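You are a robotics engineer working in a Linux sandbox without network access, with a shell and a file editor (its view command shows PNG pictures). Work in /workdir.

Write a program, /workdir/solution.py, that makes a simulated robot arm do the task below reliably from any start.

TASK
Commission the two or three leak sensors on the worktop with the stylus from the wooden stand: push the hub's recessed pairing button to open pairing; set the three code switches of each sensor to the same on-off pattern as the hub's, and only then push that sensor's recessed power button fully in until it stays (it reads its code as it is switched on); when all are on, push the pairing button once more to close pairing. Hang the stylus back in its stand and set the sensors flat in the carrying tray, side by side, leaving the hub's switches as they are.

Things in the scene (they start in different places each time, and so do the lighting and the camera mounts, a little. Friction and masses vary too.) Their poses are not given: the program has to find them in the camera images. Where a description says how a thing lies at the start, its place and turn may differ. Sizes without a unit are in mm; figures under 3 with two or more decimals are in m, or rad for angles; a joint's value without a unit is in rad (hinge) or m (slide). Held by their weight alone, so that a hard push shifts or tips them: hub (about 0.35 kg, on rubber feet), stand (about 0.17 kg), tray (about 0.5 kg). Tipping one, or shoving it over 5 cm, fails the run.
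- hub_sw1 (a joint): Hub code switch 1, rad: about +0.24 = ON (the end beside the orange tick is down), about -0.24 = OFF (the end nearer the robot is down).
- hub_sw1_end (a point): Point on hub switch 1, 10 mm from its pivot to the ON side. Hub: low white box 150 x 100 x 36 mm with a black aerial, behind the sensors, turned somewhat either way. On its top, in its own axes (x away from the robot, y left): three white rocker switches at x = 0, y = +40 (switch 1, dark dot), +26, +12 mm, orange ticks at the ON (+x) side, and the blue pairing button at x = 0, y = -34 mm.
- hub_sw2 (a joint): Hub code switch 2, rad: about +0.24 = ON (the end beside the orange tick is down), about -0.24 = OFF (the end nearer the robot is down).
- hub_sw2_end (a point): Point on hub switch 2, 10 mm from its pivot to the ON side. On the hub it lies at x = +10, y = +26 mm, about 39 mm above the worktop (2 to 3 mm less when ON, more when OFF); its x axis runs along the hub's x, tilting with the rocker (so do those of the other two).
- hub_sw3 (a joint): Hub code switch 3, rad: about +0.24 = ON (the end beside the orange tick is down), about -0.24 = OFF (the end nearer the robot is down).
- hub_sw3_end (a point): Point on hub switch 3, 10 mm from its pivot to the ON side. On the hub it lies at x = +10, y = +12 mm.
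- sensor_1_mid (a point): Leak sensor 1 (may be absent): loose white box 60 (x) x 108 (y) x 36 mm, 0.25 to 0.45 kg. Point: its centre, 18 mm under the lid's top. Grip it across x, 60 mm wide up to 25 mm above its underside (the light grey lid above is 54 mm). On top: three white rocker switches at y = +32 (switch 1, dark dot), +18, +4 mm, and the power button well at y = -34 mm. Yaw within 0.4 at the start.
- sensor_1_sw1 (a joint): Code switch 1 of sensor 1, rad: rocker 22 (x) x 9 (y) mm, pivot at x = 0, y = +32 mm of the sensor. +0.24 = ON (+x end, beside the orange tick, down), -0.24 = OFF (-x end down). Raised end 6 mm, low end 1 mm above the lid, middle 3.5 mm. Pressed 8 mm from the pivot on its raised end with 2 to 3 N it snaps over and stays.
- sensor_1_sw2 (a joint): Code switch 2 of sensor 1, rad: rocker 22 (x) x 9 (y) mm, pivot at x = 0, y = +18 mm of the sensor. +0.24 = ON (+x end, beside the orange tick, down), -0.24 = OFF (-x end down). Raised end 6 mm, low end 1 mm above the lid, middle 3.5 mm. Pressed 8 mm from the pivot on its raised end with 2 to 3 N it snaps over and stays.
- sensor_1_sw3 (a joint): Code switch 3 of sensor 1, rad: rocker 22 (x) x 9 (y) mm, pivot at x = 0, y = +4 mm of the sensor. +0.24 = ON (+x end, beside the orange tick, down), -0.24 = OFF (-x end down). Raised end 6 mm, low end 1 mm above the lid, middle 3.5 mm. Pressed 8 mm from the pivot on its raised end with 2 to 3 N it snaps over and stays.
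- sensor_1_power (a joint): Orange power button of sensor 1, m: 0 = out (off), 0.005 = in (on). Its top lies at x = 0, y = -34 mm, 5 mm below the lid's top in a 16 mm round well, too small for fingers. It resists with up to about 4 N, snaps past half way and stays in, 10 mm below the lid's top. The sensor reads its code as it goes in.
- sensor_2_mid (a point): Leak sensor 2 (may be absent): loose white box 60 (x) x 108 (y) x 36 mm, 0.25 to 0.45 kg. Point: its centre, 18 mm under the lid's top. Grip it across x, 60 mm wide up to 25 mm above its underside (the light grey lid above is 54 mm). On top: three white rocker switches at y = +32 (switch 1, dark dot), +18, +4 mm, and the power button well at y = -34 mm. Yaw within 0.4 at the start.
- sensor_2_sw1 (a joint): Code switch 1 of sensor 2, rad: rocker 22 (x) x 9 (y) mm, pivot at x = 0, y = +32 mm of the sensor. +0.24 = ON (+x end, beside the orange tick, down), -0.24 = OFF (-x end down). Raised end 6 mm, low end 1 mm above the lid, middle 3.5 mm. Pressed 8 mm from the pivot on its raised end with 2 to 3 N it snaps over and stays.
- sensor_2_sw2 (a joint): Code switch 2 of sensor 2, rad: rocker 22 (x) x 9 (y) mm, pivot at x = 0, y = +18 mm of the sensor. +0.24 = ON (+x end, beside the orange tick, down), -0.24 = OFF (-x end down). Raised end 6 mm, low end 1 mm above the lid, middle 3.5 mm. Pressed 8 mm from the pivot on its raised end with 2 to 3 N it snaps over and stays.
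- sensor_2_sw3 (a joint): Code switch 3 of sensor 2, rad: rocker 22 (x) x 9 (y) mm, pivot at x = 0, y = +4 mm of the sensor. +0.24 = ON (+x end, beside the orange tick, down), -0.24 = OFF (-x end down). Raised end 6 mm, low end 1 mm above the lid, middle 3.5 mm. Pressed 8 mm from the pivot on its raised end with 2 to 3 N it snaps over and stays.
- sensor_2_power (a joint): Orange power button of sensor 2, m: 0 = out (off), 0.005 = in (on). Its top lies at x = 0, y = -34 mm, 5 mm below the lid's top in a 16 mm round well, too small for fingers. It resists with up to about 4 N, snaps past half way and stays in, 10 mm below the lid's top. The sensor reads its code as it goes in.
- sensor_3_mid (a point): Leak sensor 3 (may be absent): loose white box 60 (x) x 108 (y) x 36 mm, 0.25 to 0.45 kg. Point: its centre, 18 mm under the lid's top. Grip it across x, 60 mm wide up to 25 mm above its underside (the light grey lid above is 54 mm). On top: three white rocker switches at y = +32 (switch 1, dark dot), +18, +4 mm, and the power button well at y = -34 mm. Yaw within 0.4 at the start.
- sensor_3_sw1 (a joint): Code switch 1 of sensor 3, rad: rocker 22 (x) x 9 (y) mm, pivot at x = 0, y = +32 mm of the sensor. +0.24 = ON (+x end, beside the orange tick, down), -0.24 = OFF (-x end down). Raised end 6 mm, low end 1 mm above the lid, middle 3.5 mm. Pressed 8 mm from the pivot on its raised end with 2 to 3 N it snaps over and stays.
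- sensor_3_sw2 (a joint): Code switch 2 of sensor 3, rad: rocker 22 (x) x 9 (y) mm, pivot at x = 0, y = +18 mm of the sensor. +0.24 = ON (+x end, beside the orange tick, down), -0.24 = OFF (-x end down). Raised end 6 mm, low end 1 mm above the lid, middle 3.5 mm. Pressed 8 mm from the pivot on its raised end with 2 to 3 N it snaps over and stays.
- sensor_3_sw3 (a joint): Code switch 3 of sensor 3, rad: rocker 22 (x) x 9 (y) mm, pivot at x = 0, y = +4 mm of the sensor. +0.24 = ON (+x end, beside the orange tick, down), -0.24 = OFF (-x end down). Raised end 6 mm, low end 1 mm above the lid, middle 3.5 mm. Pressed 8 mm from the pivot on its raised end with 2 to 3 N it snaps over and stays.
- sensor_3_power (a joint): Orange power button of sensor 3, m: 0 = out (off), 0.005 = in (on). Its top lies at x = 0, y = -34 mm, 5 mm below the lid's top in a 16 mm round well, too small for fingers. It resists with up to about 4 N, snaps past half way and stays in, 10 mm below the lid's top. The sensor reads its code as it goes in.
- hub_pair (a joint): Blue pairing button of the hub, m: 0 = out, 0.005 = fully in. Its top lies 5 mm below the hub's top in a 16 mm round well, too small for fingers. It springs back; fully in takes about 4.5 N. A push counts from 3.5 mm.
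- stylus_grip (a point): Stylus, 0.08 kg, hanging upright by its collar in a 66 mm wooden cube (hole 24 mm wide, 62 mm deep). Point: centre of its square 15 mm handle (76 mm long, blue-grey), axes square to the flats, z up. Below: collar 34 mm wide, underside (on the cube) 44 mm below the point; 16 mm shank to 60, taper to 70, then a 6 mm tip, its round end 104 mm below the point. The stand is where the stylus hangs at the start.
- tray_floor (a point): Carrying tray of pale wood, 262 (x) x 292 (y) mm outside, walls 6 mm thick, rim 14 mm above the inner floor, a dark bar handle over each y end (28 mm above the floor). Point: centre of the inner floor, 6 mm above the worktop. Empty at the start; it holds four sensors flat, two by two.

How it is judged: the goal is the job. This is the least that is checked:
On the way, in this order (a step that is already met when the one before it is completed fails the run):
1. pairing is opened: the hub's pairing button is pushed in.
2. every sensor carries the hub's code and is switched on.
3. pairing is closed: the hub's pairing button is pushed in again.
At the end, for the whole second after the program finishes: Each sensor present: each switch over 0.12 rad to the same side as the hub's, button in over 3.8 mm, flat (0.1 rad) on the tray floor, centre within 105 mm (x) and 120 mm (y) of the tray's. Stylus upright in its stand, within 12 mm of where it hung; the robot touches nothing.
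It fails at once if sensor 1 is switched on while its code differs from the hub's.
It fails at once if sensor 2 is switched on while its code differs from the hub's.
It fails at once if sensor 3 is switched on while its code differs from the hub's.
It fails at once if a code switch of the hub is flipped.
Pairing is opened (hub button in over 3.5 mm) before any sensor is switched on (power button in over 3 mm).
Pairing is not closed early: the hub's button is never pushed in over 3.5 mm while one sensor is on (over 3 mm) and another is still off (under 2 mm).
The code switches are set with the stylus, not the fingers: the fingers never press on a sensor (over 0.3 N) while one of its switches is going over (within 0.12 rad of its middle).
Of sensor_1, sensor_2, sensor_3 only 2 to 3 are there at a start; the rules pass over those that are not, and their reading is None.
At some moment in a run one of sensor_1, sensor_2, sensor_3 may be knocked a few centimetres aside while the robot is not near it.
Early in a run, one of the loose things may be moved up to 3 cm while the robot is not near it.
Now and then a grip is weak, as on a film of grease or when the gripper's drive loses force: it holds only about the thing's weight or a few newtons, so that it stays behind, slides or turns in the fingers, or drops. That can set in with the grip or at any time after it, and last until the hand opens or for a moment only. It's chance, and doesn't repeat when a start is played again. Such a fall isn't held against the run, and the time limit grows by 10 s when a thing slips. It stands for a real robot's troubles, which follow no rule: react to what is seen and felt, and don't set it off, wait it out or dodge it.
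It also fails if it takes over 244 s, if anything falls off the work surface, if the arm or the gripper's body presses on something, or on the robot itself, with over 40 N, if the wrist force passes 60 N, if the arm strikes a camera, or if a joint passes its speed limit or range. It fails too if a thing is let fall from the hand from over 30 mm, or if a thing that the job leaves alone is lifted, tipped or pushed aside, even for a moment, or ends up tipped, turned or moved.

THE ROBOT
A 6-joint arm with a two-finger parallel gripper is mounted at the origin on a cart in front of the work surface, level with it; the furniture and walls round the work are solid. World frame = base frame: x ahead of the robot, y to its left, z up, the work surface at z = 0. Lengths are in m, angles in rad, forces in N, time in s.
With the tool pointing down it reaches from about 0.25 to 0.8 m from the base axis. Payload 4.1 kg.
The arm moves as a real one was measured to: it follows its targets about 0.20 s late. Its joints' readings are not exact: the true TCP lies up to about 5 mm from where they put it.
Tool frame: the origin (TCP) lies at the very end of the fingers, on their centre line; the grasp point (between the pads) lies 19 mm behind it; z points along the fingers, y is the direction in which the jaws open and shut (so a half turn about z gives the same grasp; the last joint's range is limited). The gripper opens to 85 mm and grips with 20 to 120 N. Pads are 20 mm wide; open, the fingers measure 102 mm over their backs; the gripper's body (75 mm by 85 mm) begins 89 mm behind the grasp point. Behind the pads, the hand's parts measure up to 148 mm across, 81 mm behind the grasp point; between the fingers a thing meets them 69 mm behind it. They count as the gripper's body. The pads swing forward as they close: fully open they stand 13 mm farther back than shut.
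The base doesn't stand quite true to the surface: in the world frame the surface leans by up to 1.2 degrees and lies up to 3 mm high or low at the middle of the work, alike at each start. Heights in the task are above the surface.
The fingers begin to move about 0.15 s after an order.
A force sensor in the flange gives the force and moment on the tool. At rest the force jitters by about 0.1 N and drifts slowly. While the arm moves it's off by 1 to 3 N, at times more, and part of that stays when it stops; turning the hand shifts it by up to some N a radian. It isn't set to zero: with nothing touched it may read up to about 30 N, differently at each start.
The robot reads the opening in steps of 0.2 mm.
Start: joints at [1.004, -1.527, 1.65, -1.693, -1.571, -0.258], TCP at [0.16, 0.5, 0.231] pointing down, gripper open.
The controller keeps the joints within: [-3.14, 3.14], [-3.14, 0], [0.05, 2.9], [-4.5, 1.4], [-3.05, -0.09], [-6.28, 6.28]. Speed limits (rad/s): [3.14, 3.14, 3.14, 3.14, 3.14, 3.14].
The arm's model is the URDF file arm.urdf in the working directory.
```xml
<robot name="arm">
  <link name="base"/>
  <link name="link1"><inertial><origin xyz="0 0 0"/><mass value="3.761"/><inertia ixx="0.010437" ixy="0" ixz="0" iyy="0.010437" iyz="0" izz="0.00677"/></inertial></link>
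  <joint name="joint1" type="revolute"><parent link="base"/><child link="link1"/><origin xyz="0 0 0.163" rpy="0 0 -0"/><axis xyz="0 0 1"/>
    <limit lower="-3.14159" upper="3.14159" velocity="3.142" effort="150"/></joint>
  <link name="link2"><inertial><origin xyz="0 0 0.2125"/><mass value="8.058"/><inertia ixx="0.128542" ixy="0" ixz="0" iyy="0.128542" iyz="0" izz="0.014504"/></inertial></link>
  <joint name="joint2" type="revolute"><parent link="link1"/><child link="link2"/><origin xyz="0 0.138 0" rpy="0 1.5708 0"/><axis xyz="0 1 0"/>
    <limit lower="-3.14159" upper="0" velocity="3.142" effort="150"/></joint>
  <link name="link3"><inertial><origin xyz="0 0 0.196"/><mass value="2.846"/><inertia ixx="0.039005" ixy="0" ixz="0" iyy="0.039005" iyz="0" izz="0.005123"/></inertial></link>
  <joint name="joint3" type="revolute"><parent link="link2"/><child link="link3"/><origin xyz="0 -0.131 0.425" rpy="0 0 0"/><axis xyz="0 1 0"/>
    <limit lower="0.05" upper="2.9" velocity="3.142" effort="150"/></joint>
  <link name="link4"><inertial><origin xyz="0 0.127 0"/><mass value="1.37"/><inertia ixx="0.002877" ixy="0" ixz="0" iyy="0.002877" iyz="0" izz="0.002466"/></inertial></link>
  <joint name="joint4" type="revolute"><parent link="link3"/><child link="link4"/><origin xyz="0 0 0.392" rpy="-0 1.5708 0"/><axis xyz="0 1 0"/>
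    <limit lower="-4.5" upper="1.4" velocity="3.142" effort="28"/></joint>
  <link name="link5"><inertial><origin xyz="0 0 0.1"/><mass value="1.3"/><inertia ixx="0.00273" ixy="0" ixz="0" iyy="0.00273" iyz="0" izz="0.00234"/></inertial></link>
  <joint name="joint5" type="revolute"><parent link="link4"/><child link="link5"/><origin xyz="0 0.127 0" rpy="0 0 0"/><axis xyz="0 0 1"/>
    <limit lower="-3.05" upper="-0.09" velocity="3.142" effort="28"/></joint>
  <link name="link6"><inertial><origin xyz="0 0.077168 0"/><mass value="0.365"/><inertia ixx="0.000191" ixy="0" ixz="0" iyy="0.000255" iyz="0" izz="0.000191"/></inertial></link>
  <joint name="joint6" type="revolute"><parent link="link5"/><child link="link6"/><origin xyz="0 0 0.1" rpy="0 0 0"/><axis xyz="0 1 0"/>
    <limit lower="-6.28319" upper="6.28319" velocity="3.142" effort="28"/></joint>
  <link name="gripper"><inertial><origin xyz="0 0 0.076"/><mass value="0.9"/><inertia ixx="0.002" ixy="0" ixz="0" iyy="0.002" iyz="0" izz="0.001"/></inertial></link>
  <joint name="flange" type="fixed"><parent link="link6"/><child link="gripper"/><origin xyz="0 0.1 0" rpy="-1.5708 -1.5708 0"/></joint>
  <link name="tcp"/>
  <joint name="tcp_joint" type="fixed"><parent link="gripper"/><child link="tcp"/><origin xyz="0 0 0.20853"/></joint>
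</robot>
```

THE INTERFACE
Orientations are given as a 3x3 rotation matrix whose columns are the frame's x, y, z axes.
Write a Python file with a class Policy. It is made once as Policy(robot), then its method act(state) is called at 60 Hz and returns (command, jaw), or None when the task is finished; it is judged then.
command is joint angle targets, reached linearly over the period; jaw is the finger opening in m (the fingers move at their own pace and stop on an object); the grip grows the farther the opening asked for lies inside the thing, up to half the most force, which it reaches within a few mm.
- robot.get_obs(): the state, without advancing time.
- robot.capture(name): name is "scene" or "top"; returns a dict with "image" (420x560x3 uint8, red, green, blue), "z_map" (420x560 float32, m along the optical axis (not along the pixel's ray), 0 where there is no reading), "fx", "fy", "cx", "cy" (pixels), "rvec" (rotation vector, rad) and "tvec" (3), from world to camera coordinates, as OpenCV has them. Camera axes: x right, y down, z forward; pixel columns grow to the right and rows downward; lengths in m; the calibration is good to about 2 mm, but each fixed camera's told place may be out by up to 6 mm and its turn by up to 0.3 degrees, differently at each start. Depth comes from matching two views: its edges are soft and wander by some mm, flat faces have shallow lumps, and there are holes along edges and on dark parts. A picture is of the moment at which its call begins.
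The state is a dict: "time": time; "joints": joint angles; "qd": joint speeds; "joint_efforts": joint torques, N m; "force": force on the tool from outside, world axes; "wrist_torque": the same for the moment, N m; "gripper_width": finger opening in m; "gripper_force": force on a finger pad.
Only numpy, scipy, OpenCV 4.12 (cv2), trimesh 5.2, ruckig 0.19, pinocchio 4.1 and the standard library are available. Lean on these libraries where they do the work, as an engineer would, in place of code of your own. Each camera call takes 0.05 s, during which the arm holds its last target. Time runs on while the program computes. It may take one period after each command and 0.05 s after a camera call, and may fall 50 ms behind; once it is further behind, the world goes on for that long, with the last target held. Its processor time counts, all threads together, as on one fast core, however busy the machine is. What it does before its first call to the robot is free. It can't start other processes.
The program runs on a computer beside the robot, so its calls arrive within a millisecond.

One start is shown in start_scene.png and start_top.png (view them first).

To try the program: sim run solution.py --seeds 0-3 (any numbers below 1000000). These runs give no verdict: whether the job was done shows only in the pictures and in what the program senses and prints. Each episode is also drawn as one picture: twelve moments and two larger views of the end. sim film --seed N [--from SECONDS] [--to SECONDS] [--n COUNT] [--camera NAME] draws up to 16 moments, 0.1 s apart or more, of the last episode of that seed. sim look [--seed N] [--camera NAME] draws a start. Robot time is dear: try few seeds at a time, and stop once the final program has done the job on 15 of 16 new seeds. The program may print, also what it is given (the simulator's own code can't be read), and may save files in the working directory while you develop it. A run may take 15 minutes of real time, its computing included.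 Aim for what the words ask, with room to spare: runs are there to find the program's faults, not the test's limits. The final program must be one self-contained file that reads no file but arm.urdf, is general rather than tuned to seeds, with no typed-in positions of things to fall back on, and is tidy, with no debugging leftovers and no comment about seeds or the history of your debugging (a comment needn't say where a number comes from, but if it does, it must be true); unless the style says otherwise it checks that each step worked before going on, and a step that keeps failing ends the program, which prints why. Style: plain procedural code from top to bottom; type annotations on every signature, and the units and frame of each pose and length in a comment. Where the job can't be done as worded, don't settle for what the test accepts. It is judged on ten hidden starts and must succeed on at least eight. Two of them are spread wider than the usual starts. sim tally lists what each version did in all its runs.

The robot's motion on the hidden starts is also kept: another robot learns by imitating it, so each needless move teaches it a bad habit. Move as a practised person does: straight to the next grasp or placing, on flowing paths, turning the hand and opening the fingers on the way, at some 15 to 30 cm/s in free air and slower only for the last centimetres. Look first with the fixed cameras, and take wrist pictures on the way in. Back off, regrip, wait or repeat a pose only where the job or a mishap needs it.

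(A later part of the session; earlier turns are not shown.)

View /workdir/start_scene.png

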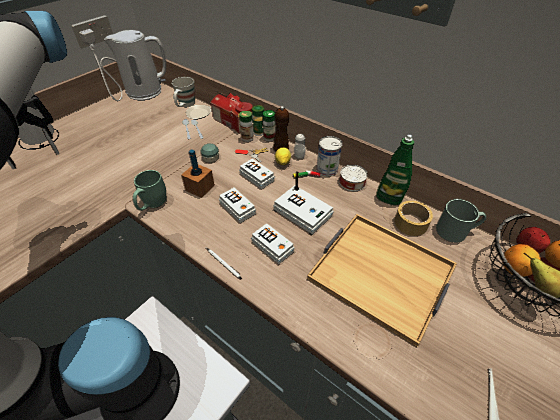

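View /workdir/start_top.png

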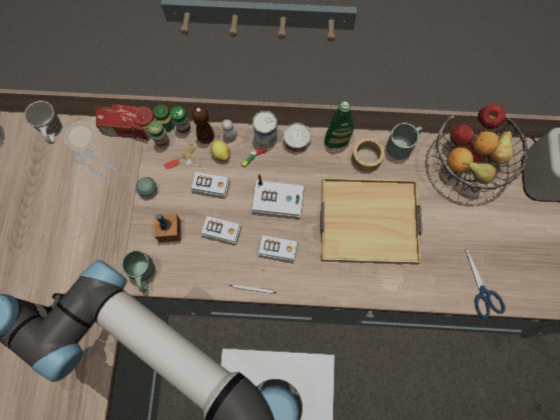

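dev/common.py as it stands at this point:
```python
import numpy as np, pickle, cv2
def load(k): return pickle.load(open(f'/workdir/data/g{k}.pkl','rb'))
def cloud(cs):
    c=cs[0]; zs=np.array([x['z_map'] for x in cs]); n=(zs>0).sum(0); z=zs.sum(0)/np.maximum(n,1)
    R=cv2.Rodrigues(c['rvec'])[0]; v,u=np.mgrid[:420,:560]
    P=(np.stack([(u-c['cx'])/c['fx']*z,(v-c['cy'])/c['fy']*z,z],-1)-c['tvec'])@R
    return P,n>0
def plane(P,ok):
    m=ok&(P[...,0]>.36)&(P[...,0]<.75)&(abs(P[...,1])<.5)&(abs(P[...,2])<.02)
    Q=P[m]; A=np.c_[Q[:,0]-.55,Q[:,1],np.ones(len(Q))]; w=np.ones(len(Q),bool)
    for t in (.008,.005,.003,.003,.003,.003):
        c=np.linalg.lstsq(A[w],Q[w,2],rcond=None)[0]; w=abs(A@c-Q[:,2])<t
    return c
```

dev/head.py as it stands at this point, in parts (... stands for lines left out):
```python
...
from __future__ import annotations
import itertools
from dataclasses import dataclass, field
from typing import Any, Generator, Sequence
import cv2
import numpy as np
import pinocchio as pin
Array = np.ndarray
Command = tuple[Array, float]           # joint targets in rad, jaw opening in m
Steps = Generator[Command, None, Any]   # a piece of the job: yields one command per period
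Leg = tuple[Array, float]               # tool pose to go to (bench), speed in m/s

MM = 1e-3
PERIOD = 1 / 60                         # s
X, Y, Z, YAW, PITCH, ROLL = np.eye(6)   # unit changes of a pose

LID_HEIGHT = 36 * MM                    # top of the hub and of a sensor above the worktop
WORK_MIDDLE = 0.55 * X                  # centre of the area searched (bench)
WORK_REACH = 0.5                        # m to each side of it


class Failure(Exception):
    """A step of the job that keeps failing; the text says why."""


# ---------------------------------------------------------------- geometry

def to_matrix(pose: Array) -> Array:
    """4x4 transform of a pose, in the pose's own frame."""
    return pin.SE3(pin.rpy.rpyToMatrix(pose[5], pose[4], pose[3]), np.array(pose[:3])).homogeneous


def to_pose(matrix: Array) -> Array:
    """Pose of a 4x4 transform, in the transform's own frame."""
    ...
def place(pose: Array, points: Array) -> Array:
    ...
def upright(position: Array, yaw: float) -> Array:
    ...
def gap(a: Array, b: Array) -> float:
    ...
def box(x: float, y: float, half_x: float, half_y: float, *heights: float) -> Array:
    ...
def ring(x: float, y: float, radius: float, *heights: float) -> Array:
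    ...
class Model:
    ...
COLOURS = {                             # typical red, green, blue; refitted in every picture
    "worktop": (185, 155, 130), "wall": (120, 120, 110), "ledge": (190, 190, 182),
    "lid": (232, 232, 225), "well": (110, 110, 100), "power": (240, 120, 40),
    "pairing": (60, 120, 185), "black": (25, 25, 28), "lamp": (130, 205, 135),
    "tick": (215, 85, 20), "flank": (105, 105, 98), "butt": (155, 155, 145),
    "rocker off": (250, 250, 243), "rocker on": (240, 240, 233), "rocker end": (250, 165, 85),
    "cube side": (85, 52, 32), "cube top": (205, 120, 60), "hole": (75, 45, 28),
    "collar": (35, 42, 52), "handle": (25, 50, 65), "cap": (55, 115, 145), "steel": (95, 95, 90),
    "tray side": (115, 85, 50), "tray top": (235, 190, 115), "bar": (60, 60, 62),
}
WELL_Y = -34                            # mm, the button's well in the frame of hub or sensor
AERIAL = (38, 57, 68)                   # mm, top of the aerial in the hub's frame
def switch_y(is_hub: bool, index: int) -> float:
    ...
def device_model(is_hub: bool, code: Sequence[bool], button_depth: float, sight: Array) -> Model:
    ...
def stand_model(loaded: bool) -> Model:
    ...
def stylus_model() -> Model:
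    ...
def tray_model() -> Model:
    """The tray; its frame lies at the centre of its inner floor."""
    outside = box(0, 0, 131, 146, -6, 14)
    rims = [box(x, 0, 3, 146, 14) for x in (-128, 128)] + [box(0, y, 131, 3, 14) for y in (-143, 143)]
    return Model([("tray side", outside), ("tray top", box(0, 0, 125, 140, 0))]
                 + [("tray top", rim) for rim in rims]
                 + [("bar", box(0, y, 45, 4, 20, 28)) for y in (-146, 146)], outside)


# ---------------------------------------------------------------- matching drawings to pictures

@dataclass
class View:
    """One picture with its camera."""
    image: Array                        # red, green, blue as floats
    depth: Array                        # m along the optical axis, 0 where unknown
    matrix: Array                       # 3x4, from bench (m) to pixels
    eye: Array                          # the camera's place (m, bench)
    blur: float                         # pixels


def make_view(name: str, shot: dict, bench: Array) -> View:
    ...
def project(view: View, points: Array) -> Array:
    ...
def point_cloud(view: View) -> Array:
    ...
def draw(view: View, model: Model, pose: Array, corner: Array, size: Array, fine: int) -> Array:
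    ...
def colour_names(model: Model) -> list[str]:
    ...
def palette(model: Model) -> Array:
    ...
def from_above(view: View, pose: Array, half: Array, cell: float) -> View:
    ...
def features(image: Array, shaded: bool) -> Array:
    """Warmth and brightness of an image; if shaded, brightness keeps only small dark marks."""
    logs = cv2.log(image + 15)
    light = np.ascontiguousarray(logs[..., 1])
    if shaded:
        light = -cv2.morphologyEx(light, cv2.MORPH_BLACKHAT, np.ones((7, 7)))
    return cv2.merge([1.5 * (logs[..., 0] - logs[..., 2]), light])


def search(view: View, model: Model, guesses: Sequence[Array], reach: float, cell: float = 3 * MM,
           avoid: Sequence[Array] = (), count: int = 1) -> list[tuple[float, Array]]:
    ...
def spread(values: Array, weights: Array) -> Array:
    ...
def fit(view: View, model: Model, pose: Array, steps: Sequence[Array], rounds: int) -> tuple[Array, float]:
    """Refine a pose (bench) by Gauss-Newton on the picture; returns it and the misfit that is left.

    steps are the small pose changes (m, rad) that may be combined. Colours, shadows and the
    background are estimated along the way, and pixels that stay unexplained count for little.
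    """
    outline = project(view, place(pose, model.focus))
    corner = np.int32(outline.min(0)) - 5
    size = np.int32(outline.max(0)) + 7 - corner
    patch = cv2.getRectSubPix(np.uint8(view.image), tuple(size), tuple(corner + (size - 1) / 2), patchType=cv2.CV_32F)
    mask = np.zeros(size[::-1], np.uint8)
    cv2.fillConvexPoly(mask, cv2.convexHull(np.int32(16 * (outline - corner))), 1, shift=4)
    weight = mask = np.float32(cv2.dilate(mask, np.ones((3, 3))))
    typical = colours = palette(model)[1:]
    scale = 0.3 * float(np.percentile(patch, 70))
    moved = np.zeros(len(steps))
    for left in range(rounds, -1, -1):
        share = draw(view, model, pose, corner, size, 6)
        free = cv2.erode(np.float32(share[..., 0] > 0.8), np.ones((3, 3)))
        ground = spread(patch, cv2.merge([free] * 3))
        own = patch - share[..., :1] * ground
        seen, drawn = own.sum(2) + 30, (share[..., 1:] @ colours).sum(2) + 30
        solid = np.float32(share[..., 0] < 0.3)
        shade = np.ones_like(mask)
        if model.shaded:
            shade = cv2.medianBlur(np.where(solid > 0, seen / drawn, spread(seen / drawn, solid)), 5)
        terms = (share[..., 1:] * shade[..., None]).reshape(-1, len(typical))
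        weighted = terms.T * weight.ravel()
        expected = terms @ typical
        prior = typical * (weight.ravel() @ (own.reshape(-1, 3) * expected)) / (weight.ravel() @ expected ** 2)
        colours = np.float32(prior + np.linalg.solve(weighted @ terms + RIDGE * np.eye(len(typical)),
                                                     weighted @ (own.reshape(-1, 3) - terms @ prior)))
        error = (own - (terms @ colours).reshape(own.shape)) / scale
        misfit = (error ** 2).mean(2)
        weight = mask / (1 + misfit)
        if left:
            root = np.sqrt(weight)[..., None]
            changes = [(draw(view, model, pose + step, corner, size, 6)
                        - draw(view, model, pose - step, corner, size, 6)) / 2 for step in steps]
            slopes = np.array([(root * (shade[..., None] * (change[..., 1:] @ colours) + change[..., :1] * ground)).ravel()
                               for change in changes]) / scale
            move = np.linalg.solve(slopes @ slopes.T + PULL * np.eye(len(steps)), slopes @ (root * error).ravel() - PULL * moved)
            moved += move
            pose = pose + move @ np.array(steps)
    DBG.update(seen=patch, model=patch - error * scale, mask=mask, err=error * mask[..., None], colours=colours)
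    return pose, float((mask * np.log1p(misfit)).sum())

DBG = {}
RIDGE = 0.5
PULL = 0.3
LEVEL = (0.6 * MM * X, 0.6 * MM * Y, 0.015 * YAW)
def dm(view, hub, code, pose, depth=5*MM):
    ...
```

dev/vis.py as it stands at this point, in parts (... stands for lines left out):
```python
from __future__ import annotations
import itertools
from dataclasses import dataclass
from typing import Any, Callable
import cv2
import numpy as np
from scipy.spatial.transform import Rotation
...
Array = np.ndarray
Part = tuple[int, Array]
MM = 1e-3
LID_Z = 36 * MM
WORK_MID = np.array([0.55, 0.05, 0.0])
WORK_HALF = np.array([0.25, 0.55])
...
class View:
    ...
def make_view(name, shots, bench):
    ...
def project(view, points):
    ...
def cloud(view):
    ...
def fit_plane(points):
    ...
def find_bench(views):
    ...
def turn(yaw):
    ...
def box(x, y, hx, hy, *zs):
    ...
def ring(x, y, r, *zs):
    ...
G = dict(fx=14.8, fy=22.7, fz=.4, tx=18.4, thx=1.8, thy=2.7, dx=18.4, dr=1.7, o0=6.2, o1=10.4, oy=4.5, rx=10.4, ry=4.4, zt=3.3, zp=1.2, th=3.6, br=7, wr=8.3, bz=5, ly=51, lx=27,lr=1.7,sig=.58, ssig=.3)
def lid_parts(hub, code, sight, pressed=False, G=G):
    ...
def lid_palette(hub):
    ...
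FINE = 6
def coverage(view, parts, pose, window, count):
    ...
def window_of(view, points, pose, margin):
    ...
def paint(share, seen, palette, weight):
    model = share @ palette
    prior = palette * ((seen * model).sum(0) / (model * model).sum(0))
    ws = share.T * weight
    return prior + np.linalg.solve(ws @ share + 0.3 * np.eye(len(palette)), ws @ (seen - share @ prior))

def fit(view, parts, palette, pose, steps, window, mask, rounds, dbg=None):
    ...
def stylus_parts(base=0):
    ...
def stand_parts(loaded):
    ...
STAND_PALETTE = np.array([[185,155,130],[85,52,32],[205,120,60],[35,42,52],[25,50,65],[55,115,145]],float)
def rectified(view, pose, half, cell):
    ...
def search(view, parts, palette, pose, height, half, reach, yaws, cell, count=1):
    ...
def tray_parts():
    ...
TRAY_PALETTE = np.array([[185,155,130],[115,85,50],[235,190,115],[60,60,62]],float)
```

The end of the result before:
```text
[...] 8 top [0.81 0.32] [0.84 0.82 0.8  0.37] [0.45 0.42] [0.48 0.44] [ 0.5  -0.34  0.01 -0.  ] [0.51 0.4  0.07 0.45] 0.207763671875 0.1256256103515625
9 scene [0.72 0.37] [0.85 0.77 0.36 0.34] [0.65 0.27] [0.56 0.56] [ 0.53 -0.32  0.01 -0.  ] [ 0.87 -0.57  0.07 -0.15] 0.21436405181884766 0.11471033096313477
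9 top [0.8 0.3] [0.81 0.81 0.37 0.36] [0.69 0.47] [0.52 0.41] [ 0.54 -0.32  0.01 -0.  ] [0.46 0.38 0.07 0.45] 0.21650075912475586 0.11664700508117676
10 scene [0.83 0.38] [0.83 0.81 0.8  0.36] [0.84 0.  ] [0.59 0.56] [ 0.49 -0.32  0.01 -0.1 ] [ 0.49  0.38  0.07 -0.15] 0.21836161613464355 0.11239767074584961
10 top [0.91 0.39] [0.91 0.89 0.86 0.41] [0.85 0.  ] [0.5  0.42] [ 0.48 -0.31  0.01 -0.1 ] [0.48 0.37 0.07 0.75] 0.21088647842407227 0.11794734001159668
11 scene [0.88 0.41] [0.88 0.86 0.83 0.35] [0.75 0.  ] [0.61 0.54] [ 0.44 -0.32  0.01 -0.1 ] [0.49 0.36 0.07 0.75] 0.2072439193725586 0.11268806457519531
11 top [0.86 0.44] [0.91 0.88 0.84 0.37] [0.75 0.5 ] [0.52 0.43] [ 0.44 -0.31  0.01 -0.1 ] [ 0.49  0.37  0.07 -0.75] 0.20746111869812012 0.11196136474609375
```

```bash
cd /workdir; python - <<'E'
s=open('dev/head.py').read()
s=s[:s.index("    DBG.update(")]+"    return pose, float((mask * np.log1p(misfit)).sum())\n"
s=s.replace("RIDGE * np.eye","1.5 * np.eye").replace("PULL * np.eye","0.3 * np.eye").replace("PULL * moved","0.3 * moved")
s=s.replace("1.5 * (logs[..., 0] - logs[..., 2])","logs[..., 0] + logs[..., 1] - 2 * logs[..., 2]")
s=s.replace("""    blur: float                         # pixels
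""","""    blur: float                         # pixels
    blind: list[Array] = field(default_factory=list)    # corners (m, bench) of parts in the way
""")
s=s.replace("""    weight = mask = np.float32(cv2.dilate(mask, np.ones((3, 3))))
""","""    for corners in view.blind:
        cv2.fillConvexPoly(mask, cv2.convexHull(np.int32(project(view, corners) - corner + 0.5)), 0)
    weight = mask = np.float32(mask)
""")
s=s.replace("""    for corners in view.blind:""","""    mask = cv2.dilate(mask, np.ones((3, 3)))
    for corners in view.blind:""")
s=s.replace('''

# ---------------------------------------------------------------- geometry''','''

class Slip(Exception):
    """The thing in the hand has slid, turned or gone."""


# ---------------------------------------------------------------- geometry''')
s+='''

# ---------------------------------------------------------------- finding the things

LEVEL_STEPS = (0.6 * MM * X, 0.6 * MM * Y, 0.015 * YAW)
MATCH = 0.55                            # least correlation at which a thing counts as seen
SURE = 4.0                              # least evidence at which a switch counts as read


@dataclass(eq=False)
class Device:
    """The hub or a sensor."""
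    name: str
    is_hub: bool
    pose: Array                         # centre of the lid's top (bench)
    code: Array                         # evidence for each switch: above 0 for ON, below for OFF
    button_depth: float = 5 * MM        # m under the lid


@dataclass
class Scene:
    """All that is known of the worktop."""
    benches: dict[str, Array]           # for each camera, the 4x4 from bench to its idea of world
    hub: Device
    sensors: list[Device]
    stand: Array                        # pose of the centre of its top (bench)
    tray: Array                         # pose of the centre of its floor (bench)
    clutter: Array                      # points (m, bench) on everything else that stands up


def find_bench(views: Sequence[View]) -> Array:
    """The 4x4 from bench to world, from the worktop's plane in views that are in world."""
    planes = []
    for view in views:
        points = point_cloud(view) - WORK_MIDDLE[:3]
        points = points[(np.abs(points) < [0.2, WORK_REACH, 0.025]).all(1)]
        terms = np.c_[points[:, :2], np.ones(len(points))]
        flat = np.ones(len(points), bool)
        for band in (8 * MM, 5 * MM, 4 * MM, 4 * MM):
            plane = np.linalg.lstsq(terms[flat], points[flat, 2], rcond=None)[0]
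            flat = np.abs(terms @ plane - points[:, 2]) < band
        planes.append(plane)
    slope_x, slope_y, height = np.mean(planes, axis=0)
    middle = WORK_MIDDLE + np.clip(height, -3 * MM, 3 * MM) * Z - slope_x * PITCH + slope_y * ROLL
    return to_matrix(middle) @ to_matrix(-WORK_MIDDLE)


def model_of(device: Device, view: View, code: Sequence[bool] | None = None) -> Model:
    """The drawing of a device for a view, with its believed code unless another is given."""
    sight = to_matrix(device.pose)[:3, :3].T @ (view.eye - device.pose[:3])
    return device_model(device.is_hub, device.code > 0 if code is None else code, device.button_depth, sight)


def turned(pose: Array, span: float, step: float) -> list[Array]:
    """Copies of a pose (bench) with its yaw changed in steps up to span either way (rad)."""
    return [pose + yaw * YAW for yaw in np.arange(-span, span + step / 2, step)]


def read_switches(view: View, device: Device, pose: Array, shaded: bool) -> Array:
    """Evidence for each switch of a device at a pose (bench): misfit as OFF less misfit as ON."""
    misfits = np.zeros((2, 2, 2))
    for code in itertools.product((0, 1), repeat=3):
        model = model_of(device, view, code)
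        model.shaded = shaded
        misfits[code] = fit(view, model, pose, (), 0)[1]
    return np.array([misfits.take(0, index).min() - misfits.take(1, index).min() for index in range(3)])


def first_sight(views: dict[str, View], device: Device) -> Array:
    """Fit a roughly found device in both views and read its code; returns scene less top pose."""
    poses = {}
    for name, view in views.items():
        model = model_of(device, view)
        poses[name] = fit(view, model, search(view, model, turned(device.pose, 0.1, 0.05), 20 * MM)[0][1], LEVEL_STEPS, 3)[0]
    for _ in range(2):
        device.code = sum(read_switches(view, device, poses[name], name == "scene") for name, view in views.items())
        poses = {name: fit(view, model_of(device, view), poses[name], LEVEL_STEPS, 1)[0] for name, view in views.items()}
    device.pose = (poses["scene"] + poses["top"]) / 2
    return poses["scene"] - poses["top"]


def find_anywhere(view: View, model: Model, height: float, span: float, what: str) -> Array:
    """Pose (bench) of a large thing whose frame lies at a height (m), with a yaw within span (rad)."""
    model.shaded = False
    rough = search(view, model, turned(WORK_MIDDLE + height * Z, span, span / 3), WORK_REACH, 6 * MM, count=4)
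    score, pose = max((search(view, model, turned(pose, span, span / 8), 30 * MM, 4 * MM)[0] for _, pose in rough),
                      key=lambda match: match[0])
    if score < MATCH:
        raise Failure(f"the {what} is not to be seen")
    return pose


def survey(shots: dict[str, dict], bench: Array) -> Scene:
    """Find everything in one capture of each camera; bench is the 4x4 from bench to world."""
    views = {name: make_view(name, shot, bench) for name, shot in shots.items()}
    middle = WORK_MIDDLE + LID_HEIGHT * Z
    devices: list[Device] = []
    for is_hub, count in ((True, 1), (False, 3)):
        model = model_of(Device("", is_hub, middle, np.ones(3)), views["top"])
        for score, pose in search(views["top"], model, turned(middle, 0.75, 0.15), 0.4,
                                  avoid=[device.pose for device in devices], count=count):
            if score > MATCH:
                devices.append(Device("the hub" if is_hub else f"sensor {len(devices)}", is_hub, pose, np.ones(3)))
    if len(devices) < 3 or not devices[0].is_hub:
        raise Failure("the hub and at least two sensors are not to be seen")
    # The cameras disagree by some mm; each is moved half way towards the other.
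    half = np.mean([first_sight(views, device) for device in devices], axis=0) * (X + Y) / 2
    benches = {"scene": bench @ to_matrix(half), "top": bench @ to_matrix(-half)}
    top = make_view("top", shots["top"], benches["top"])
    stand = find_anywhere(top, stand_model(True), STAND_HEIGHT, np.pi / 4, "stand")
    stand = fit(top, stand_model(True), stand, LEVEL_STEPS, 4)[0]
    tray = find_anywhere(top, tray_model(), TRAY_HEIGHT, 0.4, "tray")
    points = point_cloud(top)
    standing = (points[:, 0] > 0.25) & (points[:, 2] > 45 * MM) & (points[:, 2] < 0.25)
    standing &= np.linalg.norm(points[:, :2] - stand[:2], axis=1) > 55 * MM
    return Scene(benches, devices[0], devices[1:], stand, tray, points[standing])


def in_sight(view: View, point: Array) -> bool:
    """Whether the arm leaves a point (m, bench) free in a view, going by the depth around it."""
    column, row = np.int32(project(view, point[:3]))
    depths = view.depth[max(row - 4, 0):row + 5, max(column - 4, 0):column + 5]
    own = view.matrix[2] @ np.r_[point[:3], 1]
    return depths.size > 0 and np.mean((depths > 0) & (depths < own - 0.15)) < 0.2


def follow(view: View, scene: Scene, device: Device) -> bool:
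    """Update a device's pose from a view, also after a knock; returns whether it was seen."""
    if not in_sight(view, device.pose):
        return False
    model = model_of(device, view)
    score, pose = search(view, model, [device.pose], 6 * MM)[0]
    if score < MATCH + 0.1 or gap(pose, device.pose) > 4 * MM:
        others = [other.pose for other in [scene.hub, *scene.sensors] if other is not device]
        score, pose = search(view, model, turned(device.pose, 0.6, 0.1), 80 * MM, avoid=others)[0]
    if score > MATCH - 0.1:
        device.pose = fit(view, model, pose, LEVEL_STEPS, 3)[0]
    return score > MATCH - 0.1


def follow_stand(view: View, scene: Scene, loaded: bool) -> bool:
    """Update the stand's pose from a view; returns whether it was seen."""
    model = stand_model(loaded)
    score, pose = search(view, model, turned(scene.stand, 0.3, 0.15), 45 * MM)[0]
    if score > MATCH:
        scene.stand = fit(view, model, pose, LEVEL_STEPS, 4)[0]
    return score > MATCH


def skyline(scene: Scene, start: Array, goal: Array, radius: float, stand_height: float) -> float:
    """Height (m) of the tallest thing within radius m of the straight way between two poses (bench)."""
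    aerial = place(scene.hub.pose, ring(*AERIAL[:2], 5, AERIAL[2]))
    cube = place(scene.stand, box(0, 0, 33, 33, 0))
    points = np.vstack([scene.clutter, aerial, cube, [*scene.stand[:2], stand_height]])
    way, offsets = goal[:2] - start[:2], points[:, :2] - start[:2]
    along = np.clip(offsets @ way / (way @ way + 1e-9), 0, 1)
    near = np.linalg.norm(offsets - along[:, None] * way, axis=1) < radius
    return float(points[near, 2].max(initial=TRAY_HEIGHT + LID_HEIGHT))


# ---------------------------------------------------------------- moving the arm

FAST, NEAR, CREEP = 0.28, 0.08, 0.015   # m/s: in free air, the last centimetres, into contact
TURN_RATE = 1.2                         # rad/s
FIRM = 6.5                              # N: more than any button or switch resists with
HALF_TURN = np.diag([1.0, -1.0, -1.0, 1.0])     # between the URDF's tcp frame and hand


@dataclass
class Arm:
    """The robot, its latest state and the latest command."""
    robot: Any
    model: pin.Model
    data: pin.Data
    state: dict = field(default_factory=dict)
    joints: Array = field(default_factory=lambda: np.zeros(6))  # rad, commanded
    jaw: float = 85 * MM                                        # m, commanded
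    least_width: float = 0.0            # m: an opening under this means the held thing is gone
    bench: Array = field(default_factory=lambda: np.eye(4))     # 4x4 from bench to world
    tool: Array = field(default_factory=lambda: np.eye(4))      # 4x4 from tool to hand


def tcp_matrix(arm: Arm, joints: Array) -> Array:
    """The 4x4 from the URDF's tcp frame to world at some joint angles (rad)."""
    pin.framesForwardKinematics(arm.model, arm.data, joints)
    return arm.data.oMf[arm.model.getFrameId("tcp")].homogeneous


def hand_matrix(arm: Arm, joints: Array) -> Array:
    """The 4x4 from hand to bench at some joint angles (rad)."""
    return np.linalg.solve(arm.bench, tcp_matrix(arm, joints)) @ HALF_TURN


def commanded(arm: Arm) -> Array:
    """The tool's pose (bench) at the latest command."""
    return to_pose(hand_matrix(arm, arm.joints) @ arm.tool)


def measured(arm: Arm) -> Array:
    """The tool's pose (bench) by the joint readings."""
    return to_pose(hand_matrix(arm, arm.state["joints"]) @ arm.tool)


def steer(arm: Arm, pose: Array) -> None:
    """Set the joint targets for a tool pose (bench) close to the latest one."""
    target = arm.bench @ to_matrix(pose) @ np.linalg.inv(arm.tool) @ HALF_TURN
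    joints = arm.joints
    for _ in range(3):
        error = pin.log6(pin.SE3(np.linalg.solve(tcp_matrix(arm, joints), target))).vector
        jacobian = pin.computeFrameJacobian(arm.model, arm.data, joints, arm.model.getFrameId("tcp"))
        joints = joints + np.linalg.solve(jacobian, error)
    within = (arm.model.lowerPositionLimit < joints) & (joints < arm.model.upperPositionLimit)
    if not within.all() or np.abs(joints - arm.joints).max() > 0.1:
        raise Failure(f"the place {pose[:3].round(3)} is out of the arm's reach")
    arm.joints = joints


def tick(arm: Arm) -> Steps:
    """Send the command for one period, and notice if the held thing has gone."""
    yield arm.joints, arm.jaw
    if arm.state["gripper_width"] < arm.least_width:
        arm.least_width = 0.0
        raise Slip


def plan(start: Array, legs: Sequence[Leg], blend: float) -> Array:
    """Poses (bench), one per period, along straight legs whose corners are rounded over blend s."""
    poses, times = [start], [0.0]
    for goal, speed in legs:
        change = goal - poses[-1]
        change[3] = (change[3] + np.pi) % (2 * np.pi) - np.pi
        poses.append(poses[-1] + change)
        times.append(times[-1] + max(np.linalg.norm(change[:3]) / speed, np.abs(change[3:]).max() / TURN_RATE, 1e-6))
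    window = np.hanning(round(blend / PERIOD) + 2)[1:-1]
    clock = np.arange(2 - len(window), times[-1] / PERIOD + len(window)) * PERIOD
    return np.array([np.convolve(np.interp(clock, times, column), window / window.sum(), "valid")
                     for column in np.transpose(poses)]).T


def move(arm: Arm, legs: Sequence[Leg], blend: float = 0.35) -> Steps:
    """Take the tool along legs in free air."""
    for pose in plan(commanded(arm), legs, blend):
        steer(arm, pose)
        yield from tick(arm)


def lower(arm: Arm, legs: Sequence[Leg], watch_below: float, limit: float, blend: float = 0.2) -> Steps:
    """Take the tool along legs that end going down, until it is pushed up with limit N.

    The force counts from its level above the height watch_below (m, bench). Returns whether
    the limit was met, and the trace since that height: rows of tool height (m) and force (N).
    """
    path = plan(commanded(arm), legs, blend)
    descent = np.flatnonzero(np.diff(path[:, 2], prepend=np.inf) > 1e-6).max(initial=0)
    free, trace = [arm.state["force"][2]], []
    for index, pose in enumerate([*path, *[path[-1]] * 15]):
        steer(arm, pose)
        yield from tick(arm)
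        height, force = measured(arm)[2], arm.state["force"][2]
        if not trace and (height > watch_below or index < descent + 15):
            free.append(force)
            continue
        trace.append((height, force - np.median(free[-20:])))
        if trace[-1][1] > limit:
            arm.joints = arm.state["joints"].copy()     # drop what the lagging arm has yet to go
            return True, np.array(trace)
    return False, np.array(trace or [(height, 0.0)])


def settle(arm: Arm, within: float) -> Steps:
    """Let the lagging arm come within some m of its target."""
    for _ in range(40):
        if np.linalg.norm(measured(arm)[:3] - commanded(arm)[:3]) < within:
            return
        yield from tick(arm)


def work_jaws(arm: Arm, opening: float) -> Steps:
    """Send the fingers to an opening (m) and wait until they have arrived or stopped on a thing."""
    arm.jaw, arm.least_width = opening, 0.0
    widths = []
    for count in range(90):
        yield from tick(arm)
        widths.append(arm.state["gripper_width"])
        if abs(widths[-1] - opening) < 2 * MM or (count > 18 and np.ptp(widths[-5:]) < 0.5 * MM):
            return


def over(start: Array, goal: Array, height: float) -> list[Leg]:
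    """Legs from one pose to another (bench) that cross at or above a height (m)."""
    legs = [(start + (height - start[2]) * Z, FAST)] if start[2] < height else []
    return legs + [(goal + max(height - goal[2], 0) * Z, FAST), (goal, 0.6 * FAST)]


def look(arm: Arm, scene: Scene, camera: str = "scene") -> View:
    """Take a picture, and bring the arm's state to the same moment."""
    arm.state = arm.robot.get_obs()
    return make_view(camera, arm.robot.capture(camera), scene.benches[camera])


# ---------------------------------------------------------------- the stylus

STYLUS_TOP = STAND_HEIGHT + 82 * MM     # m above the worktop as it hangs
TIP_TO_COLLAR = 63 * MM                 # m from the tip's end up to the collar's centre
HANG_DEPTH = 60 * MM                    # m from the stand's top down to the hanging tip
GRIP_RISE = 14 * MM                     # m from the stand's top up to the fingertips: just over the collar
STYLUS_OPENING = 45 * MM
TRIES = 4


def sight_stylus(arm: Arm, view: View, slack: float) -> bool:
    """Measure where the held stylus is and correct the tool; returns False if it has slipped.

    A change of up to slack m is an error of arm or camera, and is taken to be level. A larger
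    one is a slip, after which the stylus still lies in the plane between the jaws.
    """
    hand = hand_matrix(arm, arm.state["joints"])
    expected = to_pose(hand @ arm.tool @ to_matrix(TIP_TO_COLLAR * Z))
    if not in_sight(view, expected):
        return True
    model, steps = stylus_model(), (0.8 * MM * X, 0.8 * MM * Y, 0.012 * PITCH)
    score, collar = search(view, model, [expected], 18 * MM, 2 * MM)[0]
    collar = fit(view, model, collar, steps, 4)[0]
    held = score > MATCH and gap(collar, expected) < slack and abs(collar[4] - expected[4]) < 0.06
    if held:
        tip = place(collar, -TIP_TO_COLLAR * Z[:3])
        arm.tool[:3, 3] = np.linalg.solve(hand, np.r_[tip, 1])[:3]
    else:
        swings = [expected + swing * PITCH for swing in np.arange(-0.6, 0.61, 0.1)]
        score, collar = search(view, model, swings, 0.1)[0]
        if score < MATCH:
            raise Failure("the stylus is not to be seen in the hand")
        ray = collar[:3] - view.eye
        collar[:3] = view.eye + ray * ((expected[:3] - view.eye) @ hand[:3, 1]) / (ray @ hand[:3, 1])
        collar = fit(view, model, collar, (0.8 * MM * np.r_[hand[:3, 0], 0, 0, 0], 0.8 * MM * Z, steps[2]), 5)[0]
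        arm.tool = np.linalg.solve(hand, to_matrix(collar) @ to_matrix(-TIP_TO_COLLAR * Z))
    view.blind = [place(collar, 1.15 * corners) for _, corners in model.parts]
    return held


def carry_stylus(arm: Arm, scene: Scene, point: Array) -> Steps:
    """Bring the upright stylus's tip to a point (m, bench), clear of all on the way."""
    start = commanded(arm)
    goal = upright(point, start[3])
    yield from move(arm, over(start, goal, skyline(scene, start, goal, 30 * MM, STAND_HEIGHT) + 15 * MM))
    yield from settle(arm, 2 * MM)


def take_stylus(arm: Arm, scene: Scene) -> Steps:
    """Grip the hanging stylus and lift it out of the stand; its tip becomes the tool."""
    for _ in range(TRIES):
        arm.tool, arm.jaw = np.eye(4), STYLUS_OPENING
        start = commanded(arm)
        yaw = scene.stand[3] + np.pi / 2 * np.round((np.pi / 2 - scene.stand[3]) / (np.pi / 2))
        above = upright(np.r_[scene.stand[:2], STYLUS_TOP + 30 * MM], yaw)
        yield from move(arm, over(start, above, above[2]))
        if not follow_stand(look(arm, scene), scene, True):
            raise Failure("the stylus does not hang in its stand")
        grip = upright(scene.stand + GRIP_RISE * Z, yaw)
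        above = upright(np.r_[grip[:2], STYLUS_TOP + 12 * MM], yaw)
        yield from move(arm, [(above, FAST), (grip + 25 * MM * Z, 0.16), (grip, NEAR)], 0.25)
        yield from settle(arm, 6 * MM)
        yield from work_jaws(arm, 8 * MM)
        if 12 * MM < arm.state["gripper_width"] < 18 * MM:
            hanging = to_matrix(upright(scene.stand - HANG_DEPTH * Z, yaw))
            arm.tool = np.linalg.solve(hand_matrix(arm, arm.state["joints"]), hanging)
            yield from move(arm, [(commanded(arm) + (HANG_DEPTH + 22 * MM) * Z, 0.18)], 0.25)
            yield from settle(arm, 6 * MM)
            if arm.state["gripper_width"] > 12 * MM:
                arm.least_width = 11 * MM
                if sight_stylus(arm, look(arm, scene), 12 * MM):
                    return
                yield from hang_stylus(arm, scene)
        print("the grip on the stylus did not hold; trying again")
        yield from work_jaws(arm, STYLUS_OPENING)
    raise Failure("the stylus could not be taken from its stand")


def hang_stylus(arm: Arm, scene: Scene) -> Steps:
    """Lower the held stylus into its stand and let go; the hand becomes the tool again."""
    for _ in range(TRIES):
        yield from carry_stylus(arm, scene, scene.stand + 22 * MM * Z)
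        view = look(arm, scene)
        if not sight_stylus(arm, view, 7 * MM):
            continue
        if not follow_stand(view, scene, False):
            raise Failure("the stand is not to be seen")
        mouth = upright(scene.stand, commanded(arm)[3])
        legs = [(mouth + 10 * MM * Z, 0.15), (mouth - (HANG_DEPTH - 8 * MM) * Z, NEAR), (mouth - (HANG_DEPTH + 12 * MM) * Z, 0.025)]
        stopped, trace = yield from lower(arm, legs, mouth[2] + 8 * MM, 4.0)
        if trace[-1, 0] < mouth[2] - HANG_DEPTH + 10 * MM:
            yield from work_jaws(arm, STYLUS_OPENING)
            arm.tool = np.eye(4)
            return
        print("the stylus stopped short of its seat; trying again")
    raise Failure("the stylus could not be hung in its stand")


# ---------------------------------------------------------------- pushing switches and buttons

HOVER = 25 * MM                         # m over the lid, where the stylus is sighted
HOP = 13 * MM                           # m over the lid, from one switch to the next
GIVE = 0.1 * MM                         # m per N that stylus and hand yield, unseen by the joints
BUTTON = MM * np.array([0, WELL_Y, -10])    # the pushed button's top, in a device's frame
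BARE_LID = MM * np.array([0, -14, 0])       # between the switches and the well, in the same frame


def aim(arm: Arm, scene: Scene, device: Device, point: Array) -> Steps:
    """Hover over a point (m, the device's frame) and sight stylus and device; returns the view."""
    yield from carry_stylus(arm, scene, place(device.pose, np.r_[point[:2], HOVER]))
    view = look(arm, scene)
    if not sight_stylus(arm, view, 7 * MM):
        raise Slip
    if not follow(view, scene, device) and in_sight(view, device.pose):
        raise Failure(f"{device.name} is not to be seen")
    return view


def push(arm: Arm, device: Device, point: Array, clear: float, limit: float = FIRM, speed: float = CREEP) -> Steps:
    """Push the tip straight down at a point (m, the device's frame) until it meets limit N.

    Above clear (m over the lid) nothing is in the way. Returns how far above the point the tip
    stopped (m), and the force (N) in each period of the push.
    """
    start = commanded(arm)
    goal = upright(place(device.pose, point), start[3])
    above = goal + (HOP - point[2]) * Z
    legs = [(start + max(above[2] - start[2], 0) * Z, 0.12), (above, 0.12),
            (goal + (clear - point[2]) * Z, NEAR), (goal - 12 * MM * Z, speed)]
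    _, trace = yield from lower(arm, legs, device.pose[2] + clear + 2 * MM, limit)
    return trace[-1, 0] + GIVE * trace[-1, 1] - goal[2], trace[:, 1]


def correct_height(arm: Arm, view: View, excess: float) -> None:
    """The tip is excess m lower than thought: move the tool down along the camera's line of sight."""
    hand = hand_matrix(arm, arm.state["joints"])
    ray = measured(arm)[:3] - view.eye
    arm.tool[:3, 3] -= hand[:3, :3].T @ ray * excess / ray[2]


def feel_lid(arm: Arm, scene: Scene, device: Device) -> Steps:
    """After a push that went amiss, find the tip's true height by touching the bare lid."""
    print(f"a push on {device.name} did not end where it should; feeling for the lid")
    view = yield from aim(arm, scene, device, BARE_LID)
    excess, _ = yield from push(arm, device, BARE_LID, 10 * MM)
    correct_height(arm, view, excess)


def push_button(arm: Arm, scene: Scene, device: Device, view: View) -> Steps:
    """Push the button in a device's well fully in, having aimed at it in view."""
    for _ in range(TRIES):
        excess, forces = yield from push(arm, device, BUTTON, 2 * MM)
        if abs(excess) < 4 * MM:
            correct_height(arm, view, excess)
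        if excess < 4 * MM and forces[-1] > FIRM:
            return
        yield from feel_lid(arm, scene, device)
        view = yield from aim(arm, scene, device, BUTTON)
    raise Failure(f"the button of {device.name} could not be pushed in")


def rocker_end(device: Device, index: int, on: bool) -> Array:
    """Where the tip ends (m, the device's frame) when it has pushed a switch ON or OFF."""
    return MM * np.array([7.5 if on else -7.5, switch_y(device.is_hub, index), 1.7])


def push_pairing(arm: Arm, scene: Scene) -> Steps:
    """Push the hub's pairing button once."""
    view = yield from aim(arm, scene, scene.hub, BUTTON)
    yield from push_button(arm, scene, scene.hub, view)


def commission(arm: Arm, scene: Scene, sensor: Device) -> Steps:
    """Set a sensor's switches to the hub's code, check them, and only then switch it on."""
    wanted = np.where(scene.hub.code > 0, 1, -1)
    for _ in range(TRIES):
        unset = np.flatnonzero(sensor.code * wanted < SURE)
        if len(unset):
            view = yield from aim(arm, scene, sensor, rocker_end(sensor, unset[0], wanted[unset[0]] > 0))
        for index in unset:
            excess, forces = yield from push(arm, sensor, rocker_end(sensor, index, wanted[index] > 0), 8 * MM)
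            if abs(excess) > 2.5 * MM:
                sensor.code[:] = 0
                yield from feel_lid(arm, scene, sensor)
                break
            correct_height(arm, view, excess / 2)
            sensor.code[index] = wanted[index] * SURE
        view = yield from aim(arm, scene, sensor, BUTTON)
        seen = read_switches(view, sensor, sensor.pose, True)
        sensor.code = np.where(seen * wanted < -SURE / 2, seen, sensor.code)
        if (sensor.code * wanted >= SURE).all():
            yield from push_button(arm, scene, sensor, view)
            sensor.button_depth = -BUTTON[2]
            return
    raise Failure(f"the switches of {sensor.name} could not be set to the hub's code")


def with_stylus(arm: Arm, scene: Scene, device: Device) -> Steps:
    """Do the stylus's work on one device; after a slip, take the stylus afresh from its stand."""
    for _ in range(TRIES):
        try:
            yield from push_pairing(arm, scene) if device.is_hub else commission(arm, scene, device)
            return
        except Slip:
            print("the stylus has slipped; taking it afresh")
            yield from hang_stylus(arm, scene)
            yield from take_stylus(arm, scene)
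    raise Failure("the stylus keeps slipping")


def round_trip(scene: Scene) -> list[Device]:
    """The sensors in the order that gives the shortest way from the hub and back."""
    orders = [[scene.hub, *order, scene.hub] for order in itertools.permutations(scene.sensors)]
    lengths = [sum(gap(a.pose, b.pose) for a, b in itertools.pairwise(order)) for order in orders]
    return orders[int(np.argmin(lengths))][1:-1]


# ---------------------------------------------------------------- the sensors into the tray

GRIP_DEPTH = 35 * MM                    # m from a sensor's lid down to the TCP
SENSOR_OPENING = 76 * MM
LOOK_HEIGHT = 0.125                     # m: from here the open hand hides nothing of a sensor
SLOTS = MM * np.array([(47, 60, 36), (-47, 60, 36), (-47, -60, 36), (47, -60, 36)])     # lids, tray's frame


def stow(arm: Arm, scene: Scene, sensor: Device, slot: Array) -> Steps:
    """Pick a sensor up and set it down with its lid at the pose slot (bench)."""
    start = commanded(arm)
    above = upright(np.r_[sensor.pose[:2], LOOK_HEIGHT], sensor.pose[3] + np.pi / 2)
    arm.jaw = SENSOR_OPENING
    yield from move(arm, over(start, above, skyline(scene, start, above, 60 * MM, STYLUS_TOP) + 15 * MM))
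    follow(look(arm, scene), scene, sensor)
    in_sensor = to_matrix(-GRIP_DEPTH * Z + np.pi / 2 * YAW)
    grip = to_pose(to_matrix(sensor.pose) @ in_sensor)
    blocked, _ = yield from lower(arm, [(grip + 60 * MM * Z, FAST), (grip + 35 * MM * Z, 0.15), (grip, NEAR)], grip[2] + 45 * MM, 8.0, 0.25)
    yield from work_jaws(arm, 48 * MM)
    arm.least_width = 52 * MM
    goal = to_pose(to_matrix(slot) @ in_sensor)
    height = skyline(scene, grip, goal, 80 * MM, STYLUS_TOP) + 28 * MM
    legs = over(commanded(arm), goal + 30 * MM * Z, height) + [(goal + 7 * MM * Z, NEAR), (goal - 10 * MM * Z, 0.025)]
    yield from lower(arm, legs, goal[2] + 35 * MM, FIRM, 0.35)
    yield from work_jaws(arm, SENSOR_OPENING)
    sensor.pose = slot


# ---------------------------------------------------------------- the job

def job(arm: Arm) -> Steps:
    """The whole job from top to bottom."""
    arm.joints = arm.state["joints"].copy()
    shots = {name: arm.robot.capture(name) for name in ("scene", "top")}
    arm.bench = find_bench([make_view(name, shot, np.eye(4)) for name, shot in shots.items()])
    scene = survey(shots, arm.bench)
    yield from take_stylus(arm, scene)
    for device in [scene.hub, *round_trip(scene), scene.hub]:
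        yield from with_stylus(arm, scene, device)
    yield from hang_stylus(arm, scene)
    scene.tray = find_anywhere(look(arm, scene, "top"), tray_model(), TRAY_HEIGHT, 0.4, "tray")
    for sensor, slot in zip(sorted(scene.sensors, key=lambda sensor: gap(sensor.pose, scene.stand)), SLOTS):
        yield from stow(arm, scene, sensor, upright(place(scene.tray, slot), scene.tray[3]))
    yield from move(arm, [(commanded(arm) + 0.1 * Z, FAST)])


class Policy:
    """Runs the job one period at a time."""

    def __init__(self, robot: Any) -> None:
        cv2.setNumThreads(1)
        model = pin.buildModelFromUrdf("arm.urdf")
        self.arm = Arm(robot, model, model.createData())
        self.steps = job(self.arm)

    def act(self, state: dict) -> Command | None:
        self.arm.state = state
        try:
            return next(self.steps, None)
        except Failure as failure:
            print(f"stopped: {failure}")
            return None
'''
s=s.replace('''WORK_MIDDLE = 0.55''','''STAND_HEIGHT = 66 * MM                  # top of the stand above the worktop
TRAY_HEIGHT = 6 * MM                    # floor of the tray above the worktop
WORK_MIDDLE = 0.55''')
open('solution.py','w').write(s)
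E
cat > dev/mk.py <<'E'
# builds dev/run.py = solution.py + logging hooks
import sys
extra=open(sys.argv[1]).read() if len(sys.argv)>1 else ''
open('/workdir/dev/run.py','w').write(open('/workdir/solution.py').read()+'\n'+open('/workdir/dev/hooks.py').read()+'\n'+extra)
E
cat > dev/hooks.py <<'E'
import pickle as _pk, traceback as _tb, time as _tm
np.set_printoptions(precision=1,suppress=True,linewidth=200)
LOG=dict(states=[],looks=[],traces=[]); _P=Policy; _A=[None]
def _t(): return f"{_A[0].state['time']:.1f}"
def _pm(p): return np.r_[p[:3]*1e3,np.degrees(p[3:])]
_last={}
_search=search
def search(*a,**k):
    r=_search(*a,**k); _last['score']=round(r[0][0],2); _last.setdefault('all',[]).append(_last['score']); return r
_fit=fit
def fit(*a,**k):
    r=_fit(*a,**k); _last['fit']=r[0]; return r
_survey=survey
def survey(shots,bench):
    LOG['shots']=shots; LOG['bench']=bench; s=_survey(shots,bench); LOG['benches']=s.benches
    print('cam half diff',(s.benches['scene']-bench)[:2,3]*1e3,'stand',_pm(s.stand)[:4],'tray',_pm(s.tray)[:4])
    for d in [s.hub,*s.sensors]: print(d.name,_pm(d.pose)[:4],d.code)
    return s
_look=look
def look(arm,scene,camera='scene'):
    v=_look(arm,scene,camera); _last['all']=[]
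    LOG['looks'].append(dict(t=arm.state['time'],cam=camera,image=np.uint8(v.image),depth=v.depth,matrix=v.matrix,eye=v.eye,blur=v.blur,hand=hand_matrix(arm,arm.state['joints']),tool=arm.tool.copy(),devs=[(d.name,d.is_hub,d.pose.copy(),d.code.copy(),d.button_depth) for d in [scene.hub,*scene.sensors]],stand=scene.stand.copy(),calls=[])); return v
_ss=sight_stylus
def sight_stylus(arm,view,*a):
    t0=arm.tool.copy(); _last['all']=[]; r=_ss(arm,view,*a); LOG['looks'][-1]['calls'].append(('stylus',_last['fit'],r))
    print(_t(),'stylus',r,_last['all'],'tool',arm.tool[:3,3]*1e3,'d',(arm.tool-t0)[:3,3]*1e3,'pitch %.1f'%np.degrees(_last['fit'][4])); return r
_fo=follow
def follow(view,scene,d,*a):
    p=d.pose.copy(); _last['all']=[]; r=_fo(view,scene,d,*a); LOG['looks'][-1]['calls'].append(('dev',d.name,d.pose.copy(),r))
    if not r or gap(p,d.pose)>.0012 or min(_last['all'])<.62: print(_t(),'follow',d.name,r,_last['all'],_pm(d.pose-p)[[0,1,3]])
    return r
_fs=follow_stand
def follow_stand(view,scene,l):
    p=scene.stand.copy(); r=_fs(view,scene,l); LOG['looks'][-1]['calls'].append(('stand',l,scene.stand.copy(),r)); print(_t(),'stand',l,r,_last['score'],_pm(scene.stand-p)[[0,1,3]]); return r
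_rs=read_switches
def read_switches(view,d,*a):
    r=_rs(view,d,*a)
    if LOG['looks']: LOG['looks'][-1]['calls'].append(('read',d.name,r)); print(_t(),'read',d.name,r)
    return r
_lo=lower
def lower(arm,legs,*a,**k):
    r=yield from _lo(arm,legs,*a,**k); LOG['traces'].append((arm.state['time'],r[1]))
    if not _last.get('push'): print(_t(),'lower',r[0],'z %.1f F %.1f w %.1f'%(r[1][-1,0]*1e3,r[1][-1,1],arm.state['gripper_width']*1e3))
    return r
_pu=push
def push(arm,d,point,*a,**k):
    _last['push']=1
    try: r=yield from _pu(arm,d,point,*a,**k)
    finally: _last['push']=0
    f=r[1]; print(_t(),'push',d.name,point*1e3,'excess %.1f drop %.1f'%(r[0]*1e3,(np.maximum.accumulate(f)-f).max())); return r
class Policy(_P):
    def act(self,state):
        _A[0]=self.arm
        try: o=super().act(state)
        except Exception: print(_tb.format_exc()); o=None
        LOG['states'].append((state,self.arm.joints,self.arm.jaw))
        if o is None:
            LOG['end']={n:self.arm.robot.capture(n) for n in('scene','top')}
            k='%05d'%int(abs(LOG['shots']['top']['rvec'][0])*1e6%1e5); _pk.dump(LOG,open(f'/workdir/data/r{k}.pkl','wb')); print('log',k)
        return o
E
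cat > dev/t8.py <<'E'
import sys; sys.path.insert(0,'.')
from solution import *
import time
from common import load
cv2.setNumThreads(1); np.set_printoptions(precision=3,suppress=True,linewidth=200)
for k in range(12):
    d=load(k); shots={n:d[n][0] for n in('scene','top')}; t=time.time()
    B=find_bench([make_view(n,s,np.eye(4)) for n,s in shots.items()]); s=survey(shots,B)
    print(k,round(time.time()-t,2),s.stand[:4],s.tray[:4],[x.code.round(0) for x in [s.hub,*s.sensors]])
E
OMP_NUM_THREADS=1 python dev/t8.py
```

```text
0 0.75 [ 0.464  0.414  0.066 -0.015] [ 0.49  -0.368  0.006 -0.05 ] [array([-15.,  17.,  18.]), array([ 14., -19.,  18.]), array([-16., -23., -16.]), array([ 19., -19., -19.])]
1 0.66 [ 0.507  0.404  0.066 -0.134] [ 0.532 -0.308  0.006 -0.   ] [array([13., 12., 14.]), array([ 13., -17., -19.]), array([-16., -14.,  14.])]
2 0.73 [0.47  0.321 0.066 0.049] [ 0.486 -0.278  0.006 -0.083] [array([-14.,  14.,  18.]), array([ 21., -16., -19.]), array([ 18., -19.,  18.]), array([ 19., -18.,  17.])]
3 0.75 [ 0.456  0.338  0.066 -0.21 ] [ 0.442 -0.338  0.006 -0.05 ] [array([13., 14., 14.]), array([-17., -18.,  12.]), array([ 17., -16.,  14.]), array([ 16., -16.,  14.])]
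4 0.75 [0.457 0.401 0.066 0.419] [ 0.488 -0.332  0.006 -0.   ] [array([17., 13., 15.]), array([ -8., -10.,  -8.]), array([-13., -15.,   9.]), array([ 12., -15., -15.])]
5 0.74 [0.457 0.329 0.066 0.414] [ 0.44  -0.254  0.006  0.05 ] [array([-10.,  10.,  -3.]), array([16., -9.,  9.]), array([-10., -16., -15.]), array([ 10., -16., -18.])]
6 0.72 [0.474 0.383 0.066 1.215] [ 0.502 -0.32   0.006  0.05 ] [array([11.,  9., -8.]), array([  9., -12.,   6.]), array([ 11., -16., -16.]), array([ 11., -14., -15.])]
7 0.65 [0.464 0.373 0.066 0.334] [ 0.478 -0.332  0.006 -0.   ] [array([-11.,  11., -10.]), array([ 11., -11., -12.]), array([ 14., -15.,  15.])]
8 0.72 [0.513 0.397 0.066 0.192] [ 0.502 -0.332  0.006  0.05 ] [array([-5.,  9.,  8.]), array([  8., -13.,  -8.]), array([-14., -19.,  11.]), array([ 16., -10.,  12.])]
9 0.64 [0.457 0.384 0.066 0.376] [ 0.532 -0.308  0.006  0.05 ] [array([-11.,  16., -12.]), array([-11., -15.,  13.]), array([ 17., -16.,  18.])]
10 0.74 [0.484 0.374 0.066 1.413] [ 0.488 -0.312  0.006 -0.083] [array([-15.,   9., -13.]), array([-11., -19.,  11.]), array([-13., -17.,   9.]), array([ 12., -14., -14.])]
11 0.73 [ 0.492  0.362  0.066 -0.027] [ 0.442 -0.304  0.006 -0.05 ] [array([12.,  7., 14.]), array([-14., -11., -16.]), array([ 24., -21., -17.]), array([-17., -22.,  21.])]
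```

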